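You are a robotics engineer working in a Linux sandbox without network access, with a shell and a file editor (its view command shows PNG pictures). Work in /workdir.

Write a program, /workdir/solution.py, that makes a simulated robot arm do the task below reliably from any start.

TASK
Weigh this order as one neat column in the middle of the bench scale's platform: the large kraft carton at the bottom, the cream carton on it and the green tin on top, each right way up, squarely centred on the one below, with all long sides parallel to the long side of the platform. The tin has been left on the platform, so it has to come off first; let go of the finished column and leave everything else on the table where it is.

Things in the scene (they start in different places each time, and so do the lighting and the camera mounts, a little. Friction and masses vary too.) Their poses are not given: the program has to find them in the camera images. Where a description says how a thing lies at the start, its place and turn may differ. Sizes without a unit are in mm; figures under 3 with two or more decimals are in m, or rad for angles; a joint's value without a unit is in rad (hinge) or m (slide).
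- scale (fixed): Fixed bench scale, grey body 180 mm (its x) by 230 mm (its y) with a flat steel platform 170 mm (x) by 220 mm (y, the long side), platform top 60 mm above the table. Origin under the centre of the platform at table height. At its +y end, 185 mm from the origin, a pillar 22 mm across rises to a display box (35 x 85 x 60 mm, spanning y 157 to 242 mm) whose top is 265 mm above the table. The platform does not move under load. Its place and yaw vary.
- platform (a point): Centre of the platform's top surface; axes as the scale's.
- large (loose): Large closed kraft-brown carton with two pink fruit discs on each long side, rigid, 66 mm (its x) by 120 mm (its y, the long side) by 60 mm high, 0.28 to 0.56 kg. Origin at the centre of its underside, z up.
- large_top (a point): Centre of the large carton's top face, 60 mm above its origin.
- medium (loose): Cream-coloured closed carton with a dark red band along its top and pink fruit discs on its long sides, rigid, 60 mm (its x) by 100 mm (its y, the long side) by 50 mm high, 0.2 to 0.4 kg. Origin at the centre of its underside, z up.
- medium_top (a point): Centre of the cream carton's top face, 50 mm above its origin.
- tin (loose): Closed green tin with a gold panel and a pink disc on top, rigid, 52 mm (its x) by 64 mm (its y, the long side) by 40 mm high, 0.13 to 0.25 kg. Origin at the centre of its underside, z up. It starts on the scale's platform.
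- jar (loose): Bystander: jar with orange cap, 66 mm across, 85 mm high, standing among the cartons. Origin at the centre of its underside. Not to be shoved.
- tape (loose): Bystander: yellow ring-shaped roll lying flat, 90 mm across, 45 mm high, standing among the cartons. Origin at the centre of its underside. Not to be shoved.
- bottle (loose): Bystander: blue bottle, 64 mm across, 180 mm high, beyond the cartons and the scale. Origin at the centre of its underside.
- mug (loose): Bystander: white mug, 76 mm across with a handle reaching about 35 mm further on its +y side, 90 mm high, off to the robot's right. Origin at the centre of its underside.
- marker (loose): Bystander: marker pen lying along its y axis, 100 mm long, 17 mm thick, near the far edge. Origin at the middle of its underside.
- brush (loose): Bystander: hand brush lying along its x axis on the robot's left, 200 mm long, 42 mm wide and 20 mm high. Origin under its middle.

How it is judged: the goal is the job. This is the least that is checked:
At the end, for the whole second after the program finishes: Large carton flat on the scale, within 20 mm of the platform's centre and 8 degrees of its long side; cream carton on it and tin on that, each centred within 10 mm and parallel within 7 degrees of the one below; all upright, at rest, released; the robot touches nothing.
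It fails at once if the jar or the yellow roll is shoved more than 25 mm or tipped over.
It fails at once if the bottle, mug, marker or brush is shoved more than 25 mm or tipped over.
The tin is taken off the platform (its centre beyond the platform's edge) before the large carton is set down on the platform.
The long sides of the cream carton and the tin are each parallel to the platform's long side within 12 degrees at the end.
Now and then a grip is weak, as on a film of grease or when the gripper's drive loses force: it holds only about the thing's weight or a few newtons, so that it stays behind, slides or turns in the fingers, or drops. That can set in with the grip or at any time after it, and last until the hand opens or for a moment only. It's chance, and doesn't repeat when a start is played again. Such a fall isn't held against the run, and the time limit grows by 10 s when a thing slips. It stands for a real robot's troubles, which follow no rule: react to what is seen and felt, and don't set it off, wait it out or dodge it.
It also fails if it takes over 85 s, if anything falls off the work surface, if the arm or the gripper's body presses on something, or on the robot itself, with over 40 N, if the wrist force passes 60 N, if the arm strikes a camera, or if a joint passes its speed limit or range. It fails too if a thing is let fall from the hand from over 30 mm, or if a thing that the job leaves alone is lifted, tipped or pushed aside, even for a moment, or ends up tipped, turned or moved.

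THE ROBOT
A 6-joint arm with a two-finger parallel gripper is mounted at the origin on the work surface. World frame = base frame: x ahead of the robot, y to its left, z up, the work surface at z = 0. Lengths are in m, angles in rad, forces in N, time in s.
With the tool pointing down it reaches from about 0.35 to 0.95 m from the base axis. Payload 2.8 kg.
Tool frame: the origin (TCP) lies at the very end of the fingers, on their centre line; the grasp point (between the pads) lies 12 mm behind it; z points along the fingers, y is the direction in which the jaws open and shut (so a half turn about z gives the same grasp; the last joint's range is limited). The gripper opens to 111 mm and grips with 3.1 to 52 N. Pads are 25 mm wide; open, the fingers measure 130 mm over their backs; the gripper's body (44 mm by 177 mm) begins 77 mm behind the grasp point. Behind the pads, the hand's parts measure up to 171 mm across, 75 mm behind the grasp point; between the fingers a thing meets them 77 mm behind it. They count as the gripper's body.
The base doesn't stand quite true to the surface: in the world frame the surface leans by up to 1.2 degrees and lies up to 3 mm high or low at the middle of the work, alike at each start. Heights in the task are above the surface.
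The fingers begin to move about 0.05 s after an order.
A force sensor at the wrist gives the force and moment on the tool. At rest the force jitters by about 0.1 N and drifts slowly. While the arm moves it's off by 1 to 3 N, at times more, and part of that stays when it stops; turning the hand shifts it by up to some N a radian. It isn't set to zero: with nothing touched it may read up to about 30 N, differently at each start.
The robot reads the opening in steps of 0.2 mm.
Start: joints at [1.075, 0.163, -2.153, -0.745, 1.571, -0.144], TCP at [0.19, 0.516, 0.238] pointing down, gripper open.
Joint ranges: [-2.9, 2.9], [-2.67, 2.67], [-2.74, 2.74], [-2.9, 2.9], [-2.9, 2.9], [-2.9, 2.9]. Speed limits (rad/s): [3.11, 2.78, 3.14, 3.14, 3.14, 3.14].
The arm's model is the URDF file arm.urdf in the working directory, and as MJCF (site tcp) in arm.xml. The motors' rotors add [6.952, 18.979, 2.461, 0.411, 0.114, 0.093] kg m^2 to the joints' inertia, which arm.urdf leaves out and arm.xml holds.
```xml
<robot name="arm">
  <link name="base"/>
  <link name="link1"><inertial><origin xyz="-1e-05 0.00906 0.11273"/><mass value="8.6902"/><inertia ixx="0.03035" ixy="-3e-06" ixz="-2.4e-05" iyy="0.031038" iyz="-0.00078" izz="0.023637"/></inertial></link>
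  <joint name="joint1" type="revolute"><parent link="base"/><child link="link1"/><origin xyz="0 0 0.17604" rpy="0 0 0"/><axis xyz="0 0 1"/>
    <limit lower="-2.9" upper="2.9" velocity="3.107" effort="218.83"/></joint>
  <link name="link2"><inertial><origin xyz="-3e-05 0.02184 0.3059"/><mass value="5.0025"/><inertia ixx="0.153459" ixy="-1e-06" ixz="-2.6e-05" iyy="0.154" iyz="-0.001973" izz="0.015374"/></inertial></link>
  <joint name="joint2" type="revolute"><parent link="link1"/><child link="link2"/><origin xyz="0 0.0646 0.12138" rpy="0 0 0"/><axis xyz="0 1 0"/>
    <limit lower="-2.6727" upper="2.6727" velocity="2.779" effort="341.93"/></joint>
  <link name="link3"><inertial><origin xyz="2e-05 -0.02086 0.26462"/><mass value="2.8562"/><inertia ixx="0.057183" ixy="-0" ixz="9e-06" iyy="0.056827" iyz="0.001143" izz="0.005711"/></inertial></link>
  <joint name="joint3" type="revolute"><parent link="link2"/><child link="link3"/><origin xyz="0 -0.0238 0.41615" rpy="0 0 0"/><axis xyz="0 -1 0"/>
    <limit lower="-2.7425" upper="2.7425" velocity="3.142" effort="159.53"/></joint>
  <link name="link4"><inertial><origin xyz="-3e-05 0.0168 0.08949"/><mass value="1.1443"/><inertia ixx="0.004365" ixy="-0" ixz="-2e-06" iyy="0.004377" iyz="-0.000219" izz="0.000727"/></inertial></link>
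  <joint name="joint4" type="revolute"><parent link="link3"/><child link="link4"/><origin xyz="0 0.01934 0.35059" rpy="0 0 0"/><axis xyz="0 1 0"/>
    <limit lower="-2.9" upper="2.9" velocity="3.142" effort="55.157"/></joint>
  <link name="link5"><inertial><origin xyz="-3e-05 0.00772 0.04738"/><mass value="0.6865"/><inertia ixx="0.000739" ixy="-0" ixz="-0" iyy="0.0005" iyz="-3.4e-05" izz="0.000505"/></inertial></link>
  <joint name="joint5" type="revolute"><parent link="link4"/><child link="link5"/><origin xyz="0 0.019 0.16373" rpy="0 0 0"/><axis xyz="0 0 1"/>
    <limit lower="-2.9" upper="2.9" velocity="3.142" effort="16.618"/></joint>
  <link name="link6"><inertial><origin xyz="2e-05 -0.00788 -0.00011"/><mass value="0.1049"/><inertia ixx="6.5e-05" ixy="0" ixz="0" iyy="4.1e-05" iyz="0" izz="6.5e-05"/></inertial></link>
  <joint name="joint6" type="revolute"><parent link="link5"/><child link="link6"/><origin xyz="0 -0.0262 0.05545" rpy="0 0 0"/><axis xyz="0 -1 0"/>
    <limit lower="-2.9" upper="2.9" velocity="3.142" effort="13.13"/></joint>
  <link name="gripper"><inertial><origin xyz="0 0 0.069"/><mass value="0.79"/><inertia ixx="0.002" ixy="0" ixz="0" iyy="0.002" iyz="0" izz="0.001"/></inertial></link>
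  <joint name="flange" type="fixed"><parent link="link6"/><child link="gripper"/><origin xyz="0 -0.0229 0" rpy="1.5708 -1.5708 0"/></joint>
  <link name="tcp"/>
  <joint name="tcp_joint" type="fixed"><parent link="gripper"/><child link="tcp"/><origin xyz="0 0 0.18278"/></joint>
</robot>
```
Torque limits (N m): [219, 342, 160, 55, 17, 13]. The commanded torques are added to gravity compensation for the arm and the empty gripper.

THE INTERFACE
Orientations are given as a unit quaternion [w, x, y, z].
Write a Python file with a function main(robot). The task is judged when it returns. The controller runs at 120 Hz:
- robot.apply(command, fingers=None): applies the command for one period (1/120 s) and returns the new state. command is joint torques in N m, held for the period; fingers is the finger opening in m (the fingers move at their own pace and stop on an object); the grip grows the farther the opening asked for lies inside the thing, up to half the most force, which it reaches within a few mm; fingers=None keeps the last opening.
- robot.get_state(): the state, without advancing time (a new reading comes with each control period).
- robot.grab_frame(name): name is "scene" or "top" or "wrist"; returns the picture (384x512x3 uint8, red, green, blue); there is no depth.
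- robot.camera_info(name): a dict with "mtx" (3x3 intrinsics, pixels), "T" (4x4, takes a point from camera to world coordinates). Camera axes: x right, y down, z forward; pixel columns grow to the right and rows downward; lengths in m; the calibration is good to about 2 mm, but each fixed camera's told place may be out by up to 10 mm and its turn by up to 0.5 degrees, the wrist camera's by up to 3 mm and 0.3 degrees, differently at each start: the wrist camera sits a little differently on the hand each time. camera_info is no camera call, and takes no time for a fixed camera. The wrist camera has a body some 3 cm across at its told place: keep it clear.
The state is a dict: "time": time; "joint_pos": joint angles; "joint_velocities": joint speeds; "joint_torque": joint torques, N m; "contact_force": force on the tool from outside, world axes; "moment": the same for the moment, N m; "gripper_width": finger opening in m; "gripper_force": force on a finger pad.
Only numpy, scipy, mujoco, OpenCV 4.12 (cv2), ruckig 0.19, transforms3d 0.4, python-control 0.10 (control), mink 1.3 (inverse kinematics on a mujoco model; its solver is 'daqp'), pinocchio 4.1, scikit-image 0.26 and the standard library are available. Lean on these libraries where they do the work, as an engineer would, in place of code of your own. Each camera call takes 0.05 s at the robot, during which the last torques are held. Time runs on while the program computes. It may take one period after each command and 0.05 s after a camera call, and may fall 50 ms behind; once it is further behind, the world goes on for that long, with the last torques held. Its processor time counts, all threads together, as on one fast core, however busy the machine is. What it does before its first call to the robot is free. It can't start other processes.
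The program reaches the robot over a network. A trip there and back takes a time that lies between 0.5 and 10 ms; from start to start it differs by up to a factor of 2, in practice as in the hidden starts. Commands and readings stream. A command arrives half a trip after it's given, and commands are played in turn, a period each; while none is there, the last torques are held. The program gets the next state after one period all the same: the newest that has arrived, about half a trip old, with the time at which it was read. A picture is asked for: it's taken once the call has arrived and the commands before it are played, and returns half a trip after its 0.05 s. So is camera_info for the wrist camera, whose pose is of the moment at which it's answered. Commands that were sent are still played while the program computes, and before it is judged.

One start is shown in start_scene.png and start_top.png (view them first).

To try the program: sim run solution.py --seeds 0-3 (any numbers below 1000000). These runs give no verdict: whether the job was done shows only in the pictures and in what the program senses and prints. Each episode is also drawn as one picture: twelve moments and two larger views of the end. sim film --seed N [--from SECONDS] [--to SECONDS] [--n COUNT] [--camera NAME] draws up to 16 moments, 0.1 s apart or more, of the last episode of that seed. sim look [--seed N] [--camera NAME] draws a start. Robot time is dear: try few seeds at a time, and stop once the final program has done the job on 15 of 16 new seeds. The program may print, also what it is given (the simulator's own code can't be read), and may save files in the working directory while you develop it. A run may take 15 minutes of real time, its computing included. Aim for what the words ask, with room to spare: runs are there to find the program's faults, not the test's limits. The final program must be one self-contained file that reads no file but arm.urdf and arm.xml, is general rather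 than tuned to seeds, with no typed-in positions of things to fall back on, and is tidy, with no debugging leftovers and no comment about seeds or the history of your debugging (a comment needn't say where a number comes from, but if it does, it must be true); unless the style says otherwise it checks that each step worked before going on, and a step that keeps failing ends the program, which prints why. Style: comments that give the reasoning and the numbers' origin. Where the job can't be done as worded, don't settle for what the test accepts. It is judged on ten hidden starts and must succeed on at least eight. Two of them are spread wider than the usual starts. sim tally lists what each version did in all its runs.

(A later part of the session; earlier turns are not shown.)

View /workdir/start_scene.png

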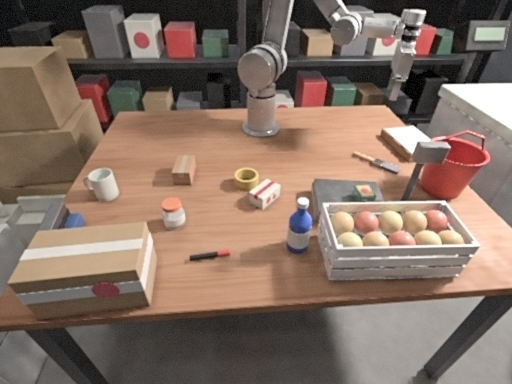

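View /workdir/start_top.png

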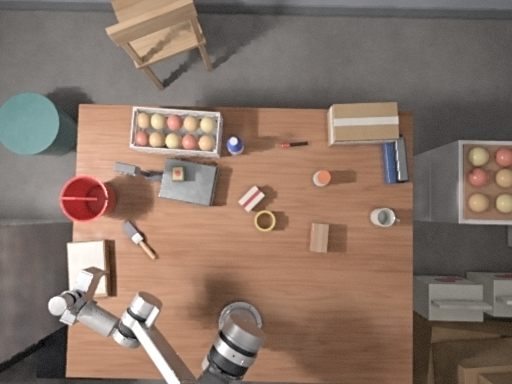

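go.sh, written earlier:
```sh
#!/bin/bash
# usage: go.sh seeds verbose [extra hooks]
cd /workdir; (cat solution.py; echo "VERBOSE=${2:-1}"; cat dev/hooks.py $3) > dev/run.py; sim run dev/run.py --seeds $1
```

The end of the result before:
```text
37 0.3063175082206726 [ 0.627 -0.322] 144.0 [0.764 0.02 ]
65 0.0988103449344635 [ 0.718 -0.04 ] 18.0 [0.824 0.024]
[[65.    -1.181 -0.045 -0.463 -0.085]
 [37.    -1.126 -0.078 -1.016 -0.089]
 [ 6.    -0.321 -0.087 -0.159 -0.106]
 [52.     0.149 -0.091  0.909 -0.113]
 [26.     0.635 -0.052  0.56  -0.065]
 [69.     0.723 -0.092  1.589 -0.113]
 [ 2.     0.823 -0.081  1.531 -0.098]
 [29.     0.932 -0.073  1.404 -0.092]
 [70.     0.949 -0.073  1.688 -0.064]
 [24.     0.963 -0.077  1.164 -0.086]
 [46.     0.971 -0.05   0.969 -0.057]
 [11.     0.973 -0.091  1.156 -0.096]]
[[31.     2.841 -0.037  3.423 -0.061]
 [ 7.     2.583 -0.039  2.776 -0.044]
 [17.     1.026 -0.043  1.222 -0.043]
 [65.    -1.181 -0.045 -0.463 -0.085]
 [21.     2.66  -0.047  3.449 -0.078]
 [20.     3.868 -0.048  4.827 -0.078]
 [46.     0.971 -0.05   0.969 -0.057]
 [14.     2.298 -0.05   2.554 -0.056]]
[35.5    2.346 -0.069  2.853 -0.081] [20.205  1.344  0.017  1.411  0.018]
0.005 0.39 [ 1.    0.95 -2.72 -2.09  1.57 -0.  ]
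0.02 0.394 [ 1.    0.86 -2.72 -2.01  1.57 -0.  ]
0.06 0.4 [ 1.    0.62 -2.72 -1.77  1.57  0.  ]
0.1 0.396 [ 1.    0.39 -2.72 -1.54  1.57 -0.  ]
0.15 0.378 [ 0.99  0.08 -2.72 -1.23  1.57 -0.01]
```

```bash
cd /workdir; python3 - <<'E'
import sys; sys.path.insert(0,'dev'); from ed import Ed
r=Ed()
r('(WOOD_HUE - 3, WOOD_HUE + 12, 3.0, 0.21, 0.50)','(WOOD_HUE - 5, WOOD_HUE + 10, 3.0, 0.21, 0.50)')
r.span('            # Kraft is some 3 degrees','        if name == "orange"','''            # Over 70 top pictures kraft was 0.08 +- 0.02 less saturated than the wood round it and
            # 3 +- 1.5 degrees yellower. Unlike brightness, both hardly change with grain or shadow.
            yellower = self.hue - self.of_nearby_wood(self.hue, WOOD_HUE)
            paler = self.of_nearby_wood(self.saturation, WOOD_SATURATION) - self.saturation
            share *= np.clip(np.clip(yellower / 8, 0, 0.4) + paler / 0.10, 0, 1)
''')
r('''    def colour(self, name):
''','''    def of_nearby_wood(self, values, usual):
        """The median of some value over the wood in a square about 0.3 m wide round each pixel."""
        wood = np.where(self.colour("wood") > 0.5, values, usual).astype(np.float32)
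        scale = 11 / (0.3 * self.focal_length / self.centre[2])
        coarse = cv2.resize(wood, None, fx=scale, fy=scale, interpolation=cv2.INTER_AREA)
        return cv2.resize(median_filter(coarse, 11), values.shape[::-1])

    def colour(self, name):
''')
r('from scipy.optimize','from scipy.ndimage import median_filter\nfrom scipy.optimize')
r('''    [("kraft", rectangle(0.120, 0.066), 1.0),
''','''    [*(("kraft", rectangle(0.040, 0.066, at=(x, 0)), 1 / 3) for x in (-0.040, 0, 0.040)),
''')
r('''     ("yellow", rectangle(0.120, 0.066), -1.0), ("red", rectangle(0.120, 0.066), -1.0)],''',
'''     ("yellow", rectangle(0.120, 0.066), -1.0), ("red", rectangle(0.150, 0.096), -1.5)],''')
r.save()
E
python3 dev/test_top.py | awk '{printf "%s %s %s | ", substr($1,10),$8,$9; if(NR%5==0) print ""}'
```

View /workdir/m.png

```text
_1.png 0.90/0.21 0.61 | _2.png 0.78/0.31 0.58 | _3.png 0.65/0.26 0.58 | _4.png 0.77/0.31 0.57 | _5.png 0.70/0.25 0.57 | 
_6.png 0.70/0.32 0.58 | _7.png 0.70/0.30 0.57 | _8.png 0.78/0.25 0.57 | _9.png 0.82/0.23 0.58 | _10.png 0.87/0.31 0.6 | 
_11.png 0.83/0.26 0.6 | _12.png 0.81/0.33 0.61 | _13.png 0.80/0.25 0.61 | _14.png 0.77/0.22 0.6 | _15.png 0.81/0.35 0.6 | 
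_16.png 0.82/0.20 0.6 | _17.png 0.53/0.24 0.6 | _18.png 0.75/0.27 0.61 | _19.png 0.84/0.25 0.61 | _20.png 0.86/0.21 0.6 | 
_21.png 0.84/0.30 0.61 | _22.png 0.71/0.30 0.6 | _23.png 0.70/0.29 0.62 | _24.png 0.78/0.31 0.62 | _25.png 0.75/0.19 0.62 | 
_26.png 0.68/0.24 0.62 | _27.png 0.85/0.26 0.62 | _28.png 0.87/0.28 0.62 | _29.png 0.83/0.35 0.61 | _30.png 0.85/0.25 0.63 | 
_31.png 0.78/0.28 0.63 | _32.png 0.78/0.29 0.63 | _33.png 0.85/0.32 0.62 | _34.png 0.85/0.27 0.62 | _35.png 0.83/0.22 0.62 | 
_36.png 0.90/0.33 0.61 | _37.png 0.67/0.31 0.63 | _38.png 0.87/0.24 0.62 | _39.png 0.81/0.28 0.62 | _40.png 0.85/0.23 0.61 | 
_41.png 0.79/0.39 0.61 | _42.png 0.91/0.24 0.62 | _43.png 0.84/0.29 0.61 | _44.png 0.74/0.30 0.63 | _45.png 0.73/0.27 0.62 | 
_46.png 0.56/0.31 0.61 | _47.png 0.88/0.25 0.62 | _48.png 0.90/0.31 0.62 | _49.png 0.76/0.29 0.62 | _50.png 0.82/0.25 0.61 | 
_51.png 0.84/0.30 0.62 | _52.png 0.83/0.35 0.62 | _53.png 0.82/0.21 0.6 | _54.png 0.91/0.28 0.6 | _55.png 0.80/0.21 0.59 | 
_56.png 0.74/0.24 0.6 | _57.png 0.86/0.18 0.6 | _58.png 0.79/0.24 0.61 | _59.png 0.79/0.37 0.61 | _60.png 0.60/0.23 0.6 | 
_61.png 0.87/0.32 0.61 | _62.png 0.87/0.29 0.6 | _63.png 0.76/0.32 0.6 | _64.png 0.85/0.24 0.6 | _65.png 0.82/0.39 0.61 | 
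_66.png 0.86/0.29 0.61 | _67.png 0.77/0.26 0.59 | _68.png 0.79/0.26 0.6 | _69.png 0.83/0.27 0.6 | _70.png 0.66/0.31 0.59 |
```

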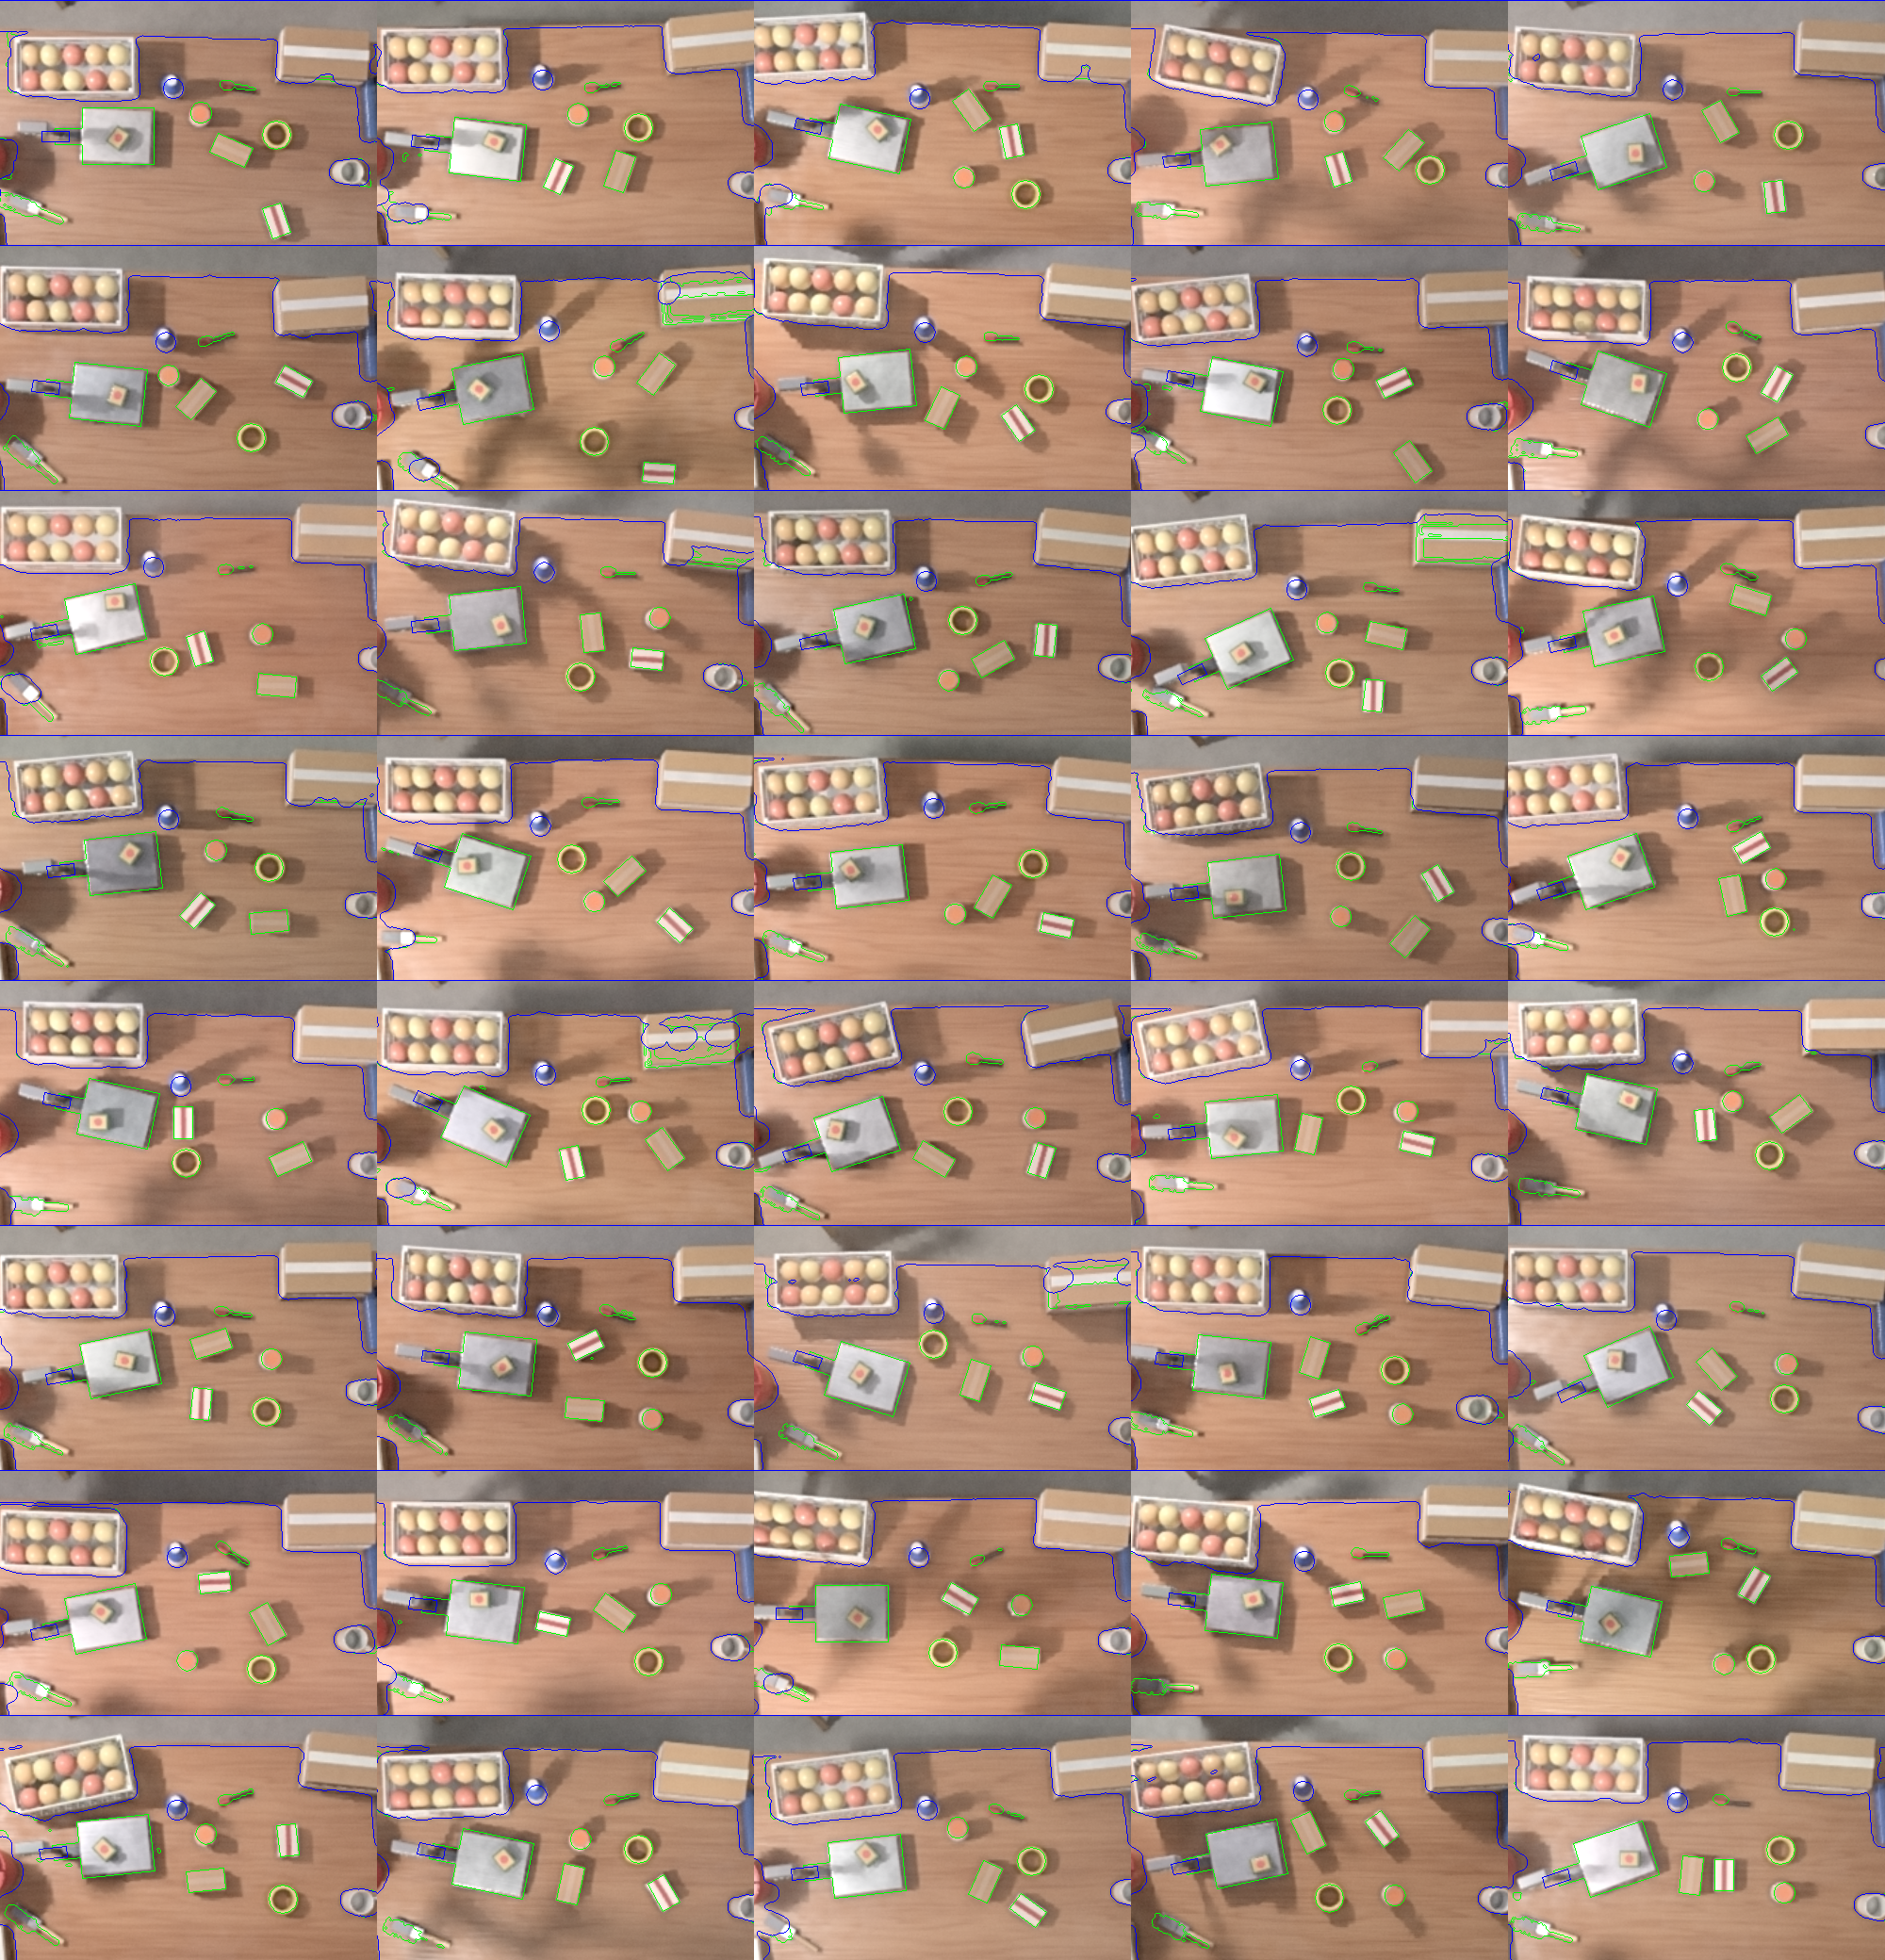

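```bash
cd /workdir; python3 - <<'E'
import sys; sys.path.insert(0,'dev'); from ed import Ed
r=Ed()
r('(view.colour("kraft") < 0.75)','(view.colour("kraft") < 0.65)')
r('''z up. A hand pose is (x, y, z, yaw) of the TCP with the fingers down. The "hand frame" sits at
the TCP with z up, x towards the wrist camera and y along the jaws' travel.''','''z up. The "hand frame" sits at the TCP with z up along the fingers, x towards the wrist camera and
y along the jaws' travel. A hand pose is its (x, y, z, yaw, lean), the lean being about that y.''')
r('''def frame(x=0.0, y=0.0, z=0.0, yaw=0.0, pitch=0.0):
    c, s, cp, sp = np.cos(yaw), np.sin(yaw), np.cos(pitch), np.sin(pitch)
    return np.array([[c * cp, -s, c * sp, x], [s * cp, c, s * sp, y], [-sp, 0, cp, z], [0, 0, 0, 1]])''','''def frame(x=0.0, y=0.0, z=0.0, yaw=0.0, lean=0.0):
    cy, sy, cl, sl = np.cos(yaw), np.sin(yaw), np.cos(lean), np.sin(lean)
    return np.array([[cy * cl, -sy, cy * sl, x], [sy * cl, cy, sy * sl, y], [-sl, 0, cl, z], [0, 0, 0, 1]])''')
r('pitch=turn','lean=turn')
r('np.r_[hand[:3, 3], yaw_of(hand)]','np.r_[hand[:3, 3], yaw_of(hand), 0.0]')
r('''along Cartesian paths, with the fingers pointing down.''','''along paths of hand poses.''')
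r('jnt_range[:, 1] - 0.02','jnt_range[:, 1] - 0.012')
r('''    def move_to_height(self, z, speed, acceleration, stop):
        return self.follow(np.linspace(self.pose, np.r_[self.pose[:2], z, self.pose[3]], 6),
                           speed, acceleration, stop)
''','''    def line_to(self, pose):
        return np.linspace(self.pose, pose, 6)

    def line_to_height(self, z):
        return self.line_to(np.r_[self.pose[:2], z, self.pose[3:]])
''')
r('''    def go_to_height(self, z):
        self.run_path(np.linspace(self.arm.pose, np.r_[self.arm.pose[:2], z, self.arm.pose[3]], 6))

''','')
r('self.go_to_height(path[0, 2])','self.run_path(self.arm.line_to_height(path[0, 2]))')
r('self.go_to_height(end)','self.run_path(self.arm.line_to_height(end))')
r('self.go_to_height(grip.pose[2] + 0.015)','self.run_path(self.arm.line_to_height(grip.pose[2] + 0.015))')
r('self.arm.move_to_height(grip.pose[2], 0.10,','self.arm.follow(self.arm.line_to_height(grip.pose[2]), 0.10,')
r('self.arm.move_to_height(above, 0.2,','self.arm.follow(self.arm.line_to_height(above), 0.2,')
r('''        self.arm.move_to_height(z - 0.008, 0.018, 1.0, lambda: self.dropped() or self.arm.force[2] - start > force)
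''','''        self.arm.follow(self.arm.line_to_height(z - 0.008), 0.018, 1.0,
                        lambda: self.dropped() or self.arm.force[2] - start > force)
''')
r('near = np.linspace(self.arm.pose, goal + [0, 0, 0.008, 0], 6)','near = self.arm.line_to(goal + [0, 0, 0.008, 0, 0])')
r('self.travel(np.r_[goal, yaw])','self.travel(np.r_[goal, yaw, 0.0])')
r('goal[0] - start[0], 0, 0])','goal[0] - start[0], 0, 0, 0])')
r.span('FOLDED_REACH =','CLUTTER_HEIGHT =','''FOLDED_REACH = 0.400   # nearer the base, joint 3 runs out of range with the fingers down and low
NEAREST_REACH = 0.410  # kept to where there is a choice
''')
r('0.6 - NEAREST_REACH - 0.02','0.6 - NEAREST_REACH - 0.015')
r.span('def hand_parts','def hand_in_view','''def hand_points(opening):
    """Points on the fingers, the body, the wrist camera and the wrist, in the hand frame."""
    finger = np.vstack([patch((-0.013, 0.013), (opening / 2, opening / 2 + 0.010), z, 0.006) for z in (0, 0.04)])
    return np.vstack([finger, finger * [1, -1, 1],
                      *(patch((-0.022, 0.022), (-0.089, 0.089), z) for z in (0.087, 0.135)),
                      patch((0.022, 0.095), (-0.015, 0.035), 0.140),
                      patch((-0.045, 0.045), (-0.045, 0.045), 0.183, 0.015)])


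''')
r('''        hand = np.vstack(hand_parts(FULLY_OPEN)[1:] + hand_parts(self.arm.opening)[:1]
                         + hand_parts(self.arm.state["gripper_width"])[:1])
''','''        hand = np.vstack([hand_points(self.arm.opening), hand_points(self.arm.state["gripper_width"])])
''')
r('''            load = transform(self.in_hand, patch((-length / 2, length / 2), (-width / 2, width / 2), -height))
            load[:, 2] = np.minimum(load[:, 2], GAP - height - 0.003) - sag
''','''            load = transform(self.hanging(), patch((-length / 2, length / 2), (-width / 2, width / 2), -height))
            load[:, 2] = np.minimum(load[:, 2], GAP - height - 0.003) - sag
            load = transform(frame(lean=-start[4]), load)
''')
r('needed = (ceiling[cells(swept)] - points[:, 2]).max(axis=1)','needed = path[:, 2] + (ceiling[cells(swept)] - swept[..., 2]).max(axis=1)')
r.span('    def plan_grip','        if options:','''    def plan_grip(self, thing, clutter=True):
        """The grip with the most room round the hand; the plain one unless something is near.

        The hand may go across the long side, grip higher up or off the middle, or lean. It leans
        only away from its camera, which at the column is also away from the scale's pillar.
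        """
        pose = self.poses[thing]
        heights = self.table.heights([thing], clutter)
        levels = np.unique(heights[heights > 0])
        # For each level the distance to what reaches it; over the highest there is always room.
        rooms = np.stack([distance_to(heights >= level) for level in levels] + [np.full(MAP_SHAPE, GAP)])
        options = []
        for quarter in range(-4, 5):
            yaw, across = yaw_of(pose) + quarter * np.pi / 2, quarter % 2
            length, width = thing.size[1::-1] if across else thing.size[:2]
            if width > FULLY_OPEN - 0.01 or not self.wrist_can_take(yaw, pose[:2, 3]):
                continue
            opening = min(width + 0.024, FULLY_OPEN)
            hand = hand_points(opening)
            leans = [0.0] if across or thing is TIN else np.radians([0, -15, -28])
            for depth, shift, lean in product((thing.depth, 0.020), np.arange(-4, 5) * 0.008, leans):
                pads = transform(frame(*transform(pose, [0, 0, PAD_HEIGHT - depth]), yaw), [shift, 0, 0])
                place = transform(frame(*pads, yaw, lean), [0, 0, -PAD_HEIGHT])
                if abs(shift) > length / 2 - 0.013 or np.hypot(*place[:2]) < FOLDED_REACH:
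                    continue  # the pads would overhang, or the arm cannot fold so far
                points = transform(frame(*place, yaw, lean), hand)
                room = min(rooms[(np.searchsorted(levels, points[:, 2] - 0.004), *cells(points))].min(), GAP)
                # Each departure from the plain grip must buy a few mm of room.
                merit = (room - 0.005 * across - 0.003 * (depth != thing.depth) - 0.3 * abs(shift)
                         - 0.012 * abs(lean) - 0.001 * abs(yaw - self.stack_yaw))
                if room >= CELL:
                    options.append((merit, Grip(np.r_[place, yaw, lean], width, opening, room)))
''')
r.span('    def hand_pose_for','    def touch_down','''    def hanging(self):
        """The held thing's pose relative to the TCP, with the hand's lean taken out."""
        return frame(lean=self.arm.pose[4]) @ self.in_hand

    def hand_pose_for(self, place):
        """The hand pose that stands the held thing at `place`, parallel to the platform."""
        held = self.hanging()
        # The wrap takes a plain grip to 0 and a grip across the long side to a quarter turn.
        yaw = self.stack_yaw - wrap_half_turn(yaw_of(held) - np.pi / 4) - np.pi / 4
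        underside = transform(held, [0, 0, -self.held.size[2]])
        underside[2] = transform(held, self.held.corners())[:, 2].min()
        return np.r_[transform(frame(*place, yaw), -underside), yaw, self.arm.pose[4]]

''')
r.s=r.s.replace('hand_pose_for(place, self.stack_yaw)','hand_pose_for(place)').replace('hand_pose_for(self.place_for(thing), self.stack_yaw)','hand_pose_for(self.place_for(thing))')
r('tilt_of(self.in_hand) > np','tilt_of(self.hanging()) > np')
r.save()
h=Ed('dev/hooks.py'); h('tilt_of(s.in_hand)','tilt_of(s.hanging())'); h("g.width!=th.size[1] or k","g.width!=th.size[1] or g.pose[4] or k"); h.save()
E
cat > dev/dry.py <<'E'
import sys,pickle,cv2,time,numpy as np
sys.path.insert(0,'.'); import solution as S
np.set_printoptions(precision=3,suppress=True)
sh,L=pickle.load(open('data/p1_0_780.pkl','rb')); K,T=sh[0]['K'],sh[0]['T']
class R:
    def __init__(s,im): s.im=im; s.st=dict(time=0,joint_pos=np.array([1.075,0.163,-2.153,-0.745,1.571,-0.144]),contact_force=np.zeros(3),gripper_width=.111,gripper_force=26)
    def get_state(s): return s.st
    def camera_info(s,n): return dict(mtx=K,T=T) if n=='top' else dict(mtx=sh[2]['K'],T=s.hT)
    def grab_frame(s,n): return s.im
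def tick(s,p,v,a,feedback=True):
    s.target=p; s.state['joint_pos']=p; s.state['time']+=1/120; J=job[0]
    s.state['gripper_width']=max(s.opening,J.closing) if J else s.opening
    st['v']=max(st['v'],(abs(v)/S.SPEED_LIMITS).max()); st['q']=np.maximum(st['q'],abs(p))
S.Arm.tick=tick
class J(S.Job):
    closing=0
    def wrist_view(s): s.arm.wait(.25)
    def measure(s,v,th,*a):
        if th is not S.SCALE: s.poses[th][:3,:3]=S.frame(yaw=S.yaw_of(s.poses[th]))[:3,:3]
        s.measured.add(th); return True
    def measure_hold(s): s.arm.wait(.25); return True
    def report(s,t): pass
    def plan_grip(s,th,**k):
        t=time.process_time(); g=super().plan_grip(th,**k); st['t']=max(st['t'],time.process_time()-t); s.last=(th,g); s.closing=g.width if g else 0; return g
    def pick(s,th):
        super().pick(th); g=s.grip; sh_=s.hanging()[0,3]
        if g.room<.012 or g.pose[4] or g.width!=th.size[1] or abs(sh_)>.004: notes.append(f'{th.name[:5]} room={g.room*1e3:.0f} w={g.width} shift={sh_*1e3:.0f} z={g.pose[2]:.3f} lean={np.degrees(g.pose[4]):.0f}')
    def touch_down(s,z,f): super().touch_down(z+.008,f)
for sd in map(int,sys.argv[1:]) if len(sys.argv)>1 else range(1,71):
    im=cv2.imread(f'pics/look_{sd}.png' if sd<7 else f'looks/top_{sd}.png')[...,::-1].copy()
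    job=[None]; st=dict(v=0,q=np.zeros(6),t=0); notes=[]
    r=R(im); r.hT=S.Arm(r).hand()@S.FINGERS_DOWN@np.linalg.inv(sh[2]['tcp'])@sh[2]['T']
    j=J(r); job[0]=j; rr=min(np.hypot(*j.poses[t][:2,3]) for t in S.ORDER)
    try: j.run(); res='ok'
    except S.Failure as e: res=str(e)
    print(sd,res,f"T={r.st['time']:.0f} v={st['v']:.2f} q3={st['q'][2]:.2f} q6={st['q'][5]:.2f} rmin={rr:.3f} cpu={st['t']:.2f}",notes)
E
python3 dev/dry.py
```

```text
1 ok T=37 v=0.59 q3=2.65 q6=1.89 rmin=0.432 cpu=0.03 []
2 ok T=35 v=0.60 q3=2.65 q6=1.81 rmin=0.440 cpu=0.02 []
3 ok T=34 v=0.60 q3=2.65 q6=1.91 rmin=0.494 cpu=0.02 []
4 ok T=36 v=0.60 q3=2.66 q6=2.50 rmin=0.514 cpu=0.02 ['cream room=13 w=0.06 shift=2 z=0.019 lean=-28']
5 ok T=36 v=0.50 q3=2.51 q6=2.17 rmin=0.472 cpu=0.02 []
6 ok T=35 v=0.60 q3=2.56 q6=2.58 rmin=0.469 cpu=0.02 []
7 ok T=34 v=0.60 q3=2.48 q6=2.65 rmin=0.587 cpu=0.02 []
8 ok T=35 v=0.58 q3=2.58 q6=1.65 rmin=0.447 cpu=0.02 []
9 ok T=34 v=0.59 q3=2.57 q6=2.16 rmin=0.566 cpu=0.02 []
10 ok T=37 v=0.60 q3=2.57 q6=1.14 rmin=0.470 cpu=0.02 []
11 ok T=35 v=0.58 q3=2.61 q6=1.67 rmin=0.553 cpu=0.02 []
12 ok T=35 v=0.60 q3=2.65 q6=2.18 rmin=0.427 cpu=0.02 []
13 ok T=33 v=0.59 q3=2.62 q6=1.20 rmin=0.444 cpu=0.02 []
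14 ok T=36 v=0.60 q3=2.54 q6=1.66 rmin=0.526 cpu=0.02 []
15 ok T=36 v=0.60 q3=2.43 q6=2.62 rmin=0.546 cpu=0.02 []
16 ok T=35 v=0.60 q3=2.65 q6=2.42 rmin=0.448 cpu=0.02 []
17 ok T=35 v=0.60 q3=2.61 q6=2.53 rmin=0.440 cpu=0.02 []
18 ok T=36 v=0.48 q3=2.51 q6=1.22 rmin=0.529 cpu=0.02 []
19 ok T=37 v=0.60 q3=2.57 q6=2.38 rmin=0.472 cpu=0.02 ['tin room=15 w=0.064 shift=-0 z=0.072 lean=0']
20 ok T=33 v=0.58 q3=2.59 q6=2.25 rmin=0.446 cpu=0.02 []
21 ok T=37 v=0.60 q3=2.60 q6=2.68 rmin=0.497 cpu=0.02 []
22 ok T=37 v=0.60 q3=2.64 q6=2.30 rmin=0.530 cpu=0.02 ['tin room=15 w=0.064 shift=-0 z=0.072 lean=0']
23 ok T=34 v=0.59 q3=2.53 q6=1.80 rmin=0.512 cpu=0.02 []
24 ok T=35 v=0.60 q3=2.64 q6=2.54 rmin=0.506 cpu=0.02 []
25 ok T=35 v=0.59 q3=2.62 q6=1.38 rmin=0.588 cpu=0.02 []
26 ok T=36 v=0.60 q3=2.57 q6=1.92 rmin=0.512 cpu=0.02 []
27 ok T=34 v=0.53 q3=2.50 q6=1.53 rmin=0.496 cpu=0.02 []
28 ok T=34 v=0.58 q3=2.47 q6=1.73 rmin=0.587 cpu=0.02 []
29 ok T=35 v=0.59 q3=2.67 q6=1.24 rmin=0.582 cpu=0.02 []
30 ok T=35 v=0.59 q3=2.65 q6=2.57 rmin=0.541 cpu=0.02 []
31 ok T=35 v=0.60 q3=2.57 q6=1.66 rmin=0.459 cpu=0.02 []
32 ok T=34 v=0.59 q3=2.66 q6=1.31 rmin=0.476 cpu=0.02 []
33 ok T=34 v=0.54 q3=2.50 q6=1.24 rmin=0.640 cpu=0.02 []
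34 ok T=35 v=0.60 q3=2.65 q6=1.50 rmin=0.508 cpu=0.02 ['large room=15 w=0.066 shift=32 z=0.024 lean=0']
35 ok T=36 v=0.60 q3=2.65 q6=1.75 rmin=0.498 cpu=0.02 []
36 ok T=36 v=0.60 q3=2.57 q6=2.68 rmin=0.551 cpu=0.02 []
37 ok T=37 v=0.60 q3=2.59 q6=2.49 rmin=0.453 cpu=0.02 []
38 ok T=35 v=0.60 q3=2.55 q6=1.62 rmin=0.521 cpu=0.02 []
39 ok T=35 v=0.56 q3=2.63 q6=2.56 rmin=0.478 cpu=0.02 []
40 ok T=36 v=0.60 q3=2.54 q6=1.13 rmin=0.502 cpu=0.02 []
41 ok T=35 v=0.53 q3=2.58 q6=2.31 rmin=0.520 cpu=0.02 []
42 ok T=35 v=0.60 q3=2.45 q6=2.18 rmin=0.579 cpu=0.02 []
43 ok T=35 v=0.60 q3=2.56 q6=2.63 rmin=0.536 cpu=0.02 []
44 ok T=35 v=0.60 q3=2.65 q6=1.95 rmin=0.435 cpu=0.02 []
45 ok T=35 v=0.58 q3=2.57 q6=1.86 rmin=0.540 cpu=0.02 []
46 ok T=35 v=0.60 q3=2.54 q6=2.71 rmin=0.484 cpu=0.02 []
47 ok T=36 v=0.48 q3=2.48 q6=1.77 rmin=0.575 cpu=0.02 []
48 ok T=36 v=0.60 q3=2.58 q6=2.28 rmin=0.558 cpu=0.02 []
49 ok T=36 v=0.59 q3=2.65 q6=1.54 rmin=0.509 cpu=0.02 []
50 ok T=34 v=0.60 q3=2.54 q6=2.53 rmin=0.548 cpu=0.02 []
51 ok T=35 v=0.60 q3=2.59 q6=1.40 rmin=0.584 cpu=0.02 ['cream room=15 w=0.06 shift=-3 z=0.018 lean=-15']
52 ok T=35 v=0.53 q3=2.62 q6=1.44 rmin=0.459 cpu=0.02 []
53 ok T=35 v=0.60 q3=2.65 q6=2.57 rmin=0.468 cpu=0.02 []
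54 ok T=35 v=0.60 q3=2.60 q6=2.13 rmin=0.548 cpu=0.02 []
55 ok T=36 v=0.60 q3=2.54 q6=1.21 rmin=0.579 cpu=0.02 []
56 ok T=34 v=0.58 q3=2.60 q6=2.20 rmin=0.474 cpu=0.02 []
57 ok T=33 v=0.60 q3=2.58 q6=2.29 rmin=0.461 cpu=0.02 []
58 ok T=35 v=0.60 q3=2.61 q6=2.38 rmin=0.561 cpu=0.02 []
59 ok T=34 v=0.60 q3=2.50 q6=2.23 rmin=0.475 cpu=0.02 []
60 ok T=35 v=0.60 q3=2.59 q6=1.99 rmin=0.459 cpu=0.02 []
61 ok T=35 v=0.60 q3=2.62 q6=2.01 rmin=0.617 cpu=0.02 []
62 ok T=33 v=0.55 q3=2.51 q6=1.58 rmin=0.548 cpu=0.02 []
63 ok T=35 v=0.60 q3=2.64 q6=2.23 rmin=0.523 cpu=0.02 []
64 ok T=34 v=0.52 q3=2.46 q6=2.38 rmin=0.647 cpu=0.02 []
65 ok T=35 v=0.60 q3=2.59 q6=1.92 rmin=0.595 cpu=0.02 ['large room=15 w=0.066 shift=29 z=0.024 lean=-15']
66 ok T=35 v=0.60 q3=2.49 q6=2.07 rmin=0.520 cpu=0.02 []
67 ok T=34 v=0.60 q3=2.61 q6=1.37 rmin=0.502 cpu=0.02 []
68 ok T=35 v=0.60 q3=2.67 q6=1.81 rmin=0.515 cpu=0.02 []
69 ok T=33 v=0.59 q3=2.55 q6=1.76 rmin=0.579 cpu=0.02 []
70 ok T=34 v=0.59 q3=2.58 q6=1.77 rmin=0.528 cpu=0.02 []
```

```bash
cd /workdir; python3 - <<'E'
import sys; sys.path.insert(0,'dev'); from ed import Ed
r=Ed()
r('''        """Joint 6 is the bearing less the yaw, give or take the arm's sideways offset."""''','''        """Joint 6 (range 2.9) is the bearing less the yaw, give or take the arm's offsets and a lean."""''')
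r('- yaw) < 2.55','- yaw) < 2.35')
r.save()
E
mk(){ (cat dev/inject.py; echo "FAULTS=$2") > dev/inj_$1.py; }
mk a "[('large',1,0.3,0.30),('tin',2,0.3,0.065)]"
mk b "[('cream',1,0.3,0.035)]"
dev/go.sh 65,4 1;  dev/go.sh 37 1 dev/inj_a.py; dev/go.sh 34 1 dev/inj_b.py
```

```text
seed 65: ran (38.27 s, 1.35 s of it while the program computed)
  peaks (forces smoothed over 0.04 s; joint_speed as a share of its limit): {'wrist_N': 5.91, 'joint_speed': 0.6}
  printed:
       1.8 fit tin sc=0.96 q=1.00 p=[518.8 237.3  98.8] n=[0. 0.] yaw=42.3 d=[ 0.1 -1.  -1.2]
       1.8 fit scale sc=0.79 q=0.90 p=[534.4 220.3  58.7] n=[-0.  -0.1] yaw=76.9 d=[ 2.3  0.1 -0.1]
       hold True [1.0] [-1.3  1.4 30.3] 0.9 -0.3
       hold True [1.0] [-1.4  1.4 30.2] 0.8 -0.3
       8.2 touch at [367.7 249.9   9.4] dz=0.5 cmd err [ 0.4 -0.1  0.5]
      8.2 s  tin taken off the platform
       grip large carton room=12 w=0.066 [ 0.724 -0.02   0.024  1.78  -0.262] {}
       10.5 fit large carton sc=0.73 q=0.95 p=[717.    6.5  63.8] n=[-0.2 -0.3] yaw=98.3 d=[ 0.2 -0.7  3.8]
       grip large carton room=15 w=0.066 [ 0.721 -0.022  0.028  1.717 -0.262] {}
       hold True [0.97] [36.   1.3 25.8] 0.4 -0.8
       hold True [0.91] [34.6  1.2 18.1] 0.3 0.4
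       17.2 touch at [529.4 192.   98. ] dz=5.5 cmd err [ 0.8 -0.   0.8]
       18.5 fit large carton sc=0.69 q=1.00 p=[534.8 219.4 121.1] n=[-0.3  0.6] yaw=76.5 d=[-2.9 -0.3 -3.6]
     18.5 s  large carton in place, 1.7 mm and 0.3 degrees off
       20.1 fit cream carton sc=0.99 q=0.96 p=[ 659.2 -202.8   53.8] n=[-0.4  0.1] yaw=149.9 d=[-1.3  0.4  3.8]
       hold True [0.98] [-0.3  1.5 28.5] 1.0 179.8
       hold True [1.0] [-0.4  1.6 28.4] 2.0 179.7
       26.7 touch at [538.4 219.2 144.1] dz=0.1 cmd err [0.4 0.5 0.6]
       27.8 fit cream carton sc=0.99 q=1.00 p=[537.1 219.8 173. ] n=[ 0.  -0.4] yaw=-103.1 d=[-0.7  0.2  0.5]
     27.8 s  cream carton in place, 2.4 mm and 0.1 degrees off
       29.4 fit tin sc=0.93 q=1.00 p=[366.4 250.4  39. ] n=[-0. -0.] yaw=77.0 d=[-0.4 -0.5 -0.7]
       hold True [1.0] [-1.2  1.5 29.7] 0.7 -0.1
       hold True [1.0] [-1.4  1.5 29.4] 0.7 -0.3
       35.8 touch at [540.  221.1 181.9] dz=-2.0 cmd err [0.6 0.3 0.8]
       36.9 fit tin sc=0.96 q=1.00 p=[538.7 221.5 210.2] n=[-0.  -0.1] yaw=77.0 d=[-0.3 -0.7 -1.1]
     36.9 s  tin in place, 2.4 mm and 0.1 degrees off
     36.9 s  the column is finished
    data/r_2153687_21991.pkl
seed 4: ran (40.15 s, 1.38 s of it while the program computed)
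  peaks (forces smoothed over 0.04 s; joint_speed as a share of its limit): {'wrist_N': 6.5, 'joint_speed': 0.6}
  printed:
       1.8 fit tin sc=0.94 q=1.00 p=[492.7 153.6  94.8] n=[-0. -0.] yaw=155.0 d=[-0.8  0.  -5.2]
       1.8 fit scale sc=0.75 q=1.00 p=[487.9 169.8  54.6] n=[0.  0.1] yaw=71.0 d=[ 1.9 -0.3 -0.2]
       hold True [1.0] [-0.8 -0.3 29.9] 0.7 179.9
       hold True [1.0] [-0.7 -0.4 30. ] 0.8 180.0
       9.1 touch at [335.7 264.8   6.7] dz=1.6 cmd err [0.3 0.1 0.4]
      9.1 s  tin taken off the platform
       11.2 fit large carton sc=0.80 q=0.92 p=[ 683.5 -205.5   56.9] n=[-0.1 -0.7] yaw=141.4 d=[ 0.8 -0.4 -3.1]
       hold True [0.93] [ 0.8 -0.1 36.1] 2.1 -179.9
       hold True [0.97] [ 0.8 -0.2 36.4] 2.0 179.9
       17.8 touch at [490.2 168.5  81.7] dz=2.3 cmd err [0.8 0.1 0.6]
       19.0 fit large carton sc=0.89 q=1.00 p=[490.  168.9 116.9] n=[0.1 0.1] yaw=-108.8 d=[ 0.3 -0.5 -1.2]
     19.0 s  large carton in place, 2.3 mm and 0.1 degrees off
       grip cream carton room=15 w=0.06 [ 0.657 -0.021  0.019  1.676 -0.489] {}
       20.2 fit cream carton sc=0.97 q=0.92 p=[658.9 -12.7  50.1] n=[0.1 0.2] yaw=95.1 d=[-0.6 -0.9  0.1]
       grip cream carton room=15 w=0.06 [ 0.659 -0.015  0.02   1.659 -0.489] {}
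       hold True [0.83] [17.  -0.  24.4] 0.4 0.2
       hold True [0.82] [16.9 -0.1 23.5] 0.9 0.2
       27.8 touch at [489.9 165.7 138.8] dz=0.1 cmd err [0.5 0.6 0.9]
       29.4 fit cream carton sc=0.99 q=0.92 p=[490.7 168.1 168.3] n=[-0.1  0.2] yaw=71.1 d=[ 3.  -0.3  0.6]
     29.4 s  cream carton in place, 1.3 mm and 0.1 degrees off
       31.0 fit tin sc=0.91 q=1.00 p=[335.2 264.7  34.4] n=[-0.  -0.1] yaw=-108.8 d=[-0.5 -0.8 -2.3]
       hold True [1.0] [-0.5 -0.1 30.4] 0.5 179.9
       hold True [1.0] [-0.6 -0.1 30.2] 0.5 179.9
       37.6 touch at [491.7 168.9 176.8] dz=-1.5 cmd err [0.6 0.3 0.7]
       38.8 fit tin sc=0.95 q=1.00 p=[491.5 169.1 205. ] n=[-0.1 -0.1] yaw=-108.8 d=[ 1.1  0.3 -2.1]
     38.8 s  tin in place, 1.5 mm and 0.1 degrees off
     38.8 s  the column is finished
    data/r_2153696_21992.pkl
seed 4 drawn, picture: /workdir/pics/film_15_4.png
seed 65 drawn, picture: /workdir/pics/film_15_65.png
2 run
seed 37: ran (56.4 s, 2.47 s of it while the program computed)
  peaks (forces smoothed over 0.04 s; joint_speed as a share of its limit): {'wrist_N': 6.61, 'joint_speed': 0.6}
  printed:
       1.9 fit tin sc=0.94 q=1.00 p=[582.8 259.6  95.9] n=[ 0. -0.] yaw=50.0 d=[ 0.3 -0.8 -4.1]
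       1.9 fit scale sc=0.75 q=0.87 p=[587.3 230.   57.2] n=[-0.1 -0. ] yaw=99.4 d=[3.1 0.1 1.4]
       hold True [1.0] [-2.   0.7 30.7] 0.9 -0.4
       hold True [1.0] [-2.   0.7 30.7] 0.8 0.1
       8.6 touch at [420.2 197.4   6.7] dz=-0.2 cmd err [0.3 0.2 0.5]
      8.6 s  tin taken off the platform
       10.8 fit large carton sc=0.49 q=0.92 p=[ 632.  -296.9   56.4] n=[-0.  -0.2] yaw=142.1 d=[ 0.1 -1.3 -3.6]
       hold True [0.87] [ 0.1  0.4 36.1] 1.1 -179.9
       INJECT ('large', 1, 0.3, 0.3) at 14.95 [ 0.561 -0.067  0.148]
     16.4 s  the large carton slipped out of the fingers
       17.6 fit large carton sc=0.14 q=0.10 p=[479.7 302.1 125.2] n=[ 0.4 -0.4] yaw=-8.2 d=[-0.2  1.2  8. ]
       17.6 fit large carton sc=0.14 q=0.31 p=[491.1 287.2 182.8] n=[ 0.7 13. ] yaw=9.0 d=[ 12.7 -12.4  65.5]
       17.6 fit large carton sc=0.14 q=0.27 p=[577.9 189.  183.5] n=[ 1.1 -0. ] yaw=-87.6 d=[ 1.9  0.2 -1.1]
       21.1 fit large carton sc=0.51 q=1.00 p=[517.7  15.8  61. ] n=[-0.3 -0.1] yaw=43.1 d=[ 0.2 -0.4  1. ]
       22.3 fit large carton sc=0.61 q=0.96 p=[517.2  15.4  58.1] n=[ 0.1 -0.2] yaw=43.2 d=[-0.6 -0.  -2.9]
       hold True [0.8] [-0.8  0.9 36. ] 1.8 -0.3
       hold True [0.97] [-0.8  0.8 36.1] 2.1 -0.4
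       28.4 touch at [591.  231.   83.8] dz=0.9 cmd err [0.8 0.4 0.9]
       29.6 fit large carton sc=0.65 q=1.00 p=[590.2 231.  120. ] n=[-0.2  0.1] yaw=99.7 d=[-1.1  0.3  0.1]
     29.6 s  large carton in place, 3.2 mm and 0.3 degrees off
       31.5 fit cream carton sc=0.95 q=1.00 p=[ 312.5 -301.7   47.2] n=[-0.  -0.2] yaw=86.1 d=[ 0.2  0.8 -2.8]
       hold True [0.88] [-0.5  1.  30.6] 1.8 -0.2
       hold True [0.88] [-0.7  0.8 30. ] 2.2 -0.1
       39.2 touch at [593.7 231.8 139.8] dz=-1.5 cmd err [ 0.9 -0.1  1. ]
       40.3 fit cream carton sc=0.98 q=0.92 p=[593.1 231.7 170.5] n=[-0.  0.] yaw=99.6 d=[ 0.6 -0.3  0.7]
     40.3 s  cream carton in place, 3.0 mm and 0.2 degrees off
       41.9 fit tin sc=0.90 q=1.00 p=[419.6 196.8  35.7] n=[ 0.  -0.1] yaw=99.6 d=[-0.5  0.3 -1.7]
       hold True [1.0] [-1.   0.8 29.9] 0.7 -0.2
       INJECT ('tin', 2, 0.3, 0.065) at 45.84 [0.524 0.218 0.214]
     47.0 s  the tin slipped out of the fingers
       48.0 fit tin sc=0.95 q=1.00 p=[601.5 230.1 207.6] n=[-0.  -0.1] yaw=105.6 d=[ 0.   0.1 -2.9]
       48.8 fit tin sc=0.96 q=1.00 p=[601.5 230.3 207.5] n=[ 0.  -0.1] yaw=105.6 d=[ 0.2 -0.1 -0.1]
       hold True [1.0] [-1.   0.8 29.4] 0.8 -0.1
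       hold True [1.0] [-1.2  0.8 29.1] 0.8 -0.1
       53.9 touch at [595.  232.9 179.7] dz=-2.1 cmd err [ 0.8 -0.2  0.8]
       55.0 fit tin sc=0.94 q=1.00 p=[594.3 232.9 207.6] n=[ 0. -0.] yaw=99.4 d=[-0.7  0.1 -1.2]
     55.0 s  tin in place, 1.7 mm and 0.1 degrees off
     55.0 s  the column is finished
    data/r_2154177_24708.pkl
seed 37 drawn, picture: /workdir/pics/film_16_37.png
1 run
seed 34: ran (54.55 s, 2.08 s of it while the program computed)
  peaks (forces smoothed over 0.04 s; joint_speed as a share of its limit): {'wrist_N': 7.96, 'joint_speed': 0.6}
  printed:
       1.8 fit tin sc=0.95 q=1.00 p=[558.6 285.3  99.2] n=[-0. -0.] yaw=-49.0 d=[ 0.9 -0.  -0.8]
       1.8 fit scale sc=0.71 q=1.00 p=[531.1 240.8  59.9] n=[-0.  -0.1] yaw=96.9 d=[ 4.6 -1.6  0.7]
       hold True [1.0] [-1.   1.3 30.2] 0.7 179.9
       hold True [1.0] [-1.1  1.3 30. ] 0.6 179.9
       8.4 touch at [361.  229.3   9.8] dz=-0.5 cmd err [ 0.5 -0.   0.5]
      8.4 s  tin taken off the platform
       grip large carton room=7 w=0.066 [ 0.567 -0.287  0.024 -0.733  0.   ] {}
       10.6 fit large carton sc=0.90 q=0.90 p=[ 563.  -294.6   58.6] n=[-0.3  0.1] yaw=137.1 d=[ 0.5 -0.3 -1.4]
       grip large carton room=9 w=0.066 [ 0.54  -0.273  0.023 -0.749  0.   ] {}
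       hold True [0.91] [32.4  0.9 35.5] 0.8 179.8
       hold True [0.98] [32.8  0.9 35.8] 1.2 179.9
       17.8 touch at [537.9 208.8  85.4] dz=0.2 cmd err [0.6 0.6 0.7]
       18.9 fit large carton sc=0.95 q=1.00 p=[532.7 240.4 120.7] n=[-0.  -0.4] yaw=-83.1 d=[ 0.7 -0.4 -0.6]
     18.9 s  large carton in place, 1.7 mm and 0.0 degrees off
       20.3 fit cream carton sc=1.00 q=1.00 p=[489.6 -86.6  51.6] n=[-0.3 -0.1] yaw=18.5 d=[0.6 0.5 1.6]
       hold True [0.92] [-0.3  1.2 30.2] 1.8 -0.1
       INJECT ('cream', 1, 0.3, 0.035) at 24.49 [0.531 0.207 0.174]
       hold True [0.36, 0.38, 0.37, 0.69, 0.16, 0.38, 0.23, 0.19, 0.35, 0.22, 0.3, 0.21, 0.32, 0.44, 0.19, 0.36] [14.  -3.5 27.1] 2.7 1.0
     25.8 s  the cream carton slipped out of the fingers
       26.9 fit cream carton sc=0.98 q=0.92 p=[522.9 251.2 173.4] n=[ 0.1 -0.3] yaw=98.0 d=[ 0.  -1.2  2.7]
       27.6 fit cream carton sc=0.98 q=0.96 p=[522.6 251.1 172.5] n=[-0.1 -0. ] yaw=98.2 d=[-0.1  0.3 -0.9]
       hold True [0.9] [-0.2  1.4 31.3] 1.3 -0.3
       hold True [0.95] [ 0.   1.4 31.4] 1.3 -0.2
       34.1 touch at [532.8  24.3  19.4] dz=0.1 cmd err [0.3 0.3 0.5]
     34.1 s  cream carton taken off the platform
       35.6 fit large carton sc=0.95 q=1.00 p=[534.  241.9 121.1] n=[-0.2 -0.1] yaw=-82.8 d=[ 0.5 -0.8  0.4]
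     35.6 s  large carton in place, 3.3 mm and 0.3 degrees off
       36.8 fit cream carton sc=0.98 q=0.92 p=[531.9  24.6  53. ] n=[-0.1  0. ] yaw=97.1 d=[ 0.4 -0.5  2.1]
       hold True [0.88] [-0.3  1.4 29.7] 0.7 0.0
       hold True [0.93] [-0.5  1.3 29.3] 1.2 -0.0
       42.9 touch at [537.1 242.4 142.1] dz=-0.6 cmd err [ 0.8 -0.1  0.8]
       44.1 fit cream carton sc=0.99 q=0.92 p=[536.1 242.1 171.9] n=[-0.1  0. ] yaw=97.1 d=[ 0.3 -0.4  0.4]
     44.1 s  cream carton in place, 2.3 mm and 0.2 degrees off
       45.6 fit tin sc=0.91 q=1.00 p=[360.1 228.6  38.1] n=[-0. -0.] yaw=-83.0 d=[-0.7  0.2 -1.7]
       hold True [1.0] [-0.6  1.3 29.8] 0.5 179.6
       hold True [1.0] [-0.7  1.2 29.5] 0.5 179.8
       52.1 touch at [538.1 243.2 181.3] dz=-1.3 cmd err [0.6 0.2 0.7]
       53.2 fit tin sc=0.95 q=1.00 p=[537.1 243.2 209.5] n=[ 0. -0.] yaw=-83.0 d=[-0.9  0.2 -1.3]
     53.2 s  tin in place, 1.6 mm and 0.1 degrees off
     53.2 s  the column is finished
    data/r_2154660_26544.pkl
seed 34 drawn, picture: /workdir/pics/film_17_34.png
1 run
```

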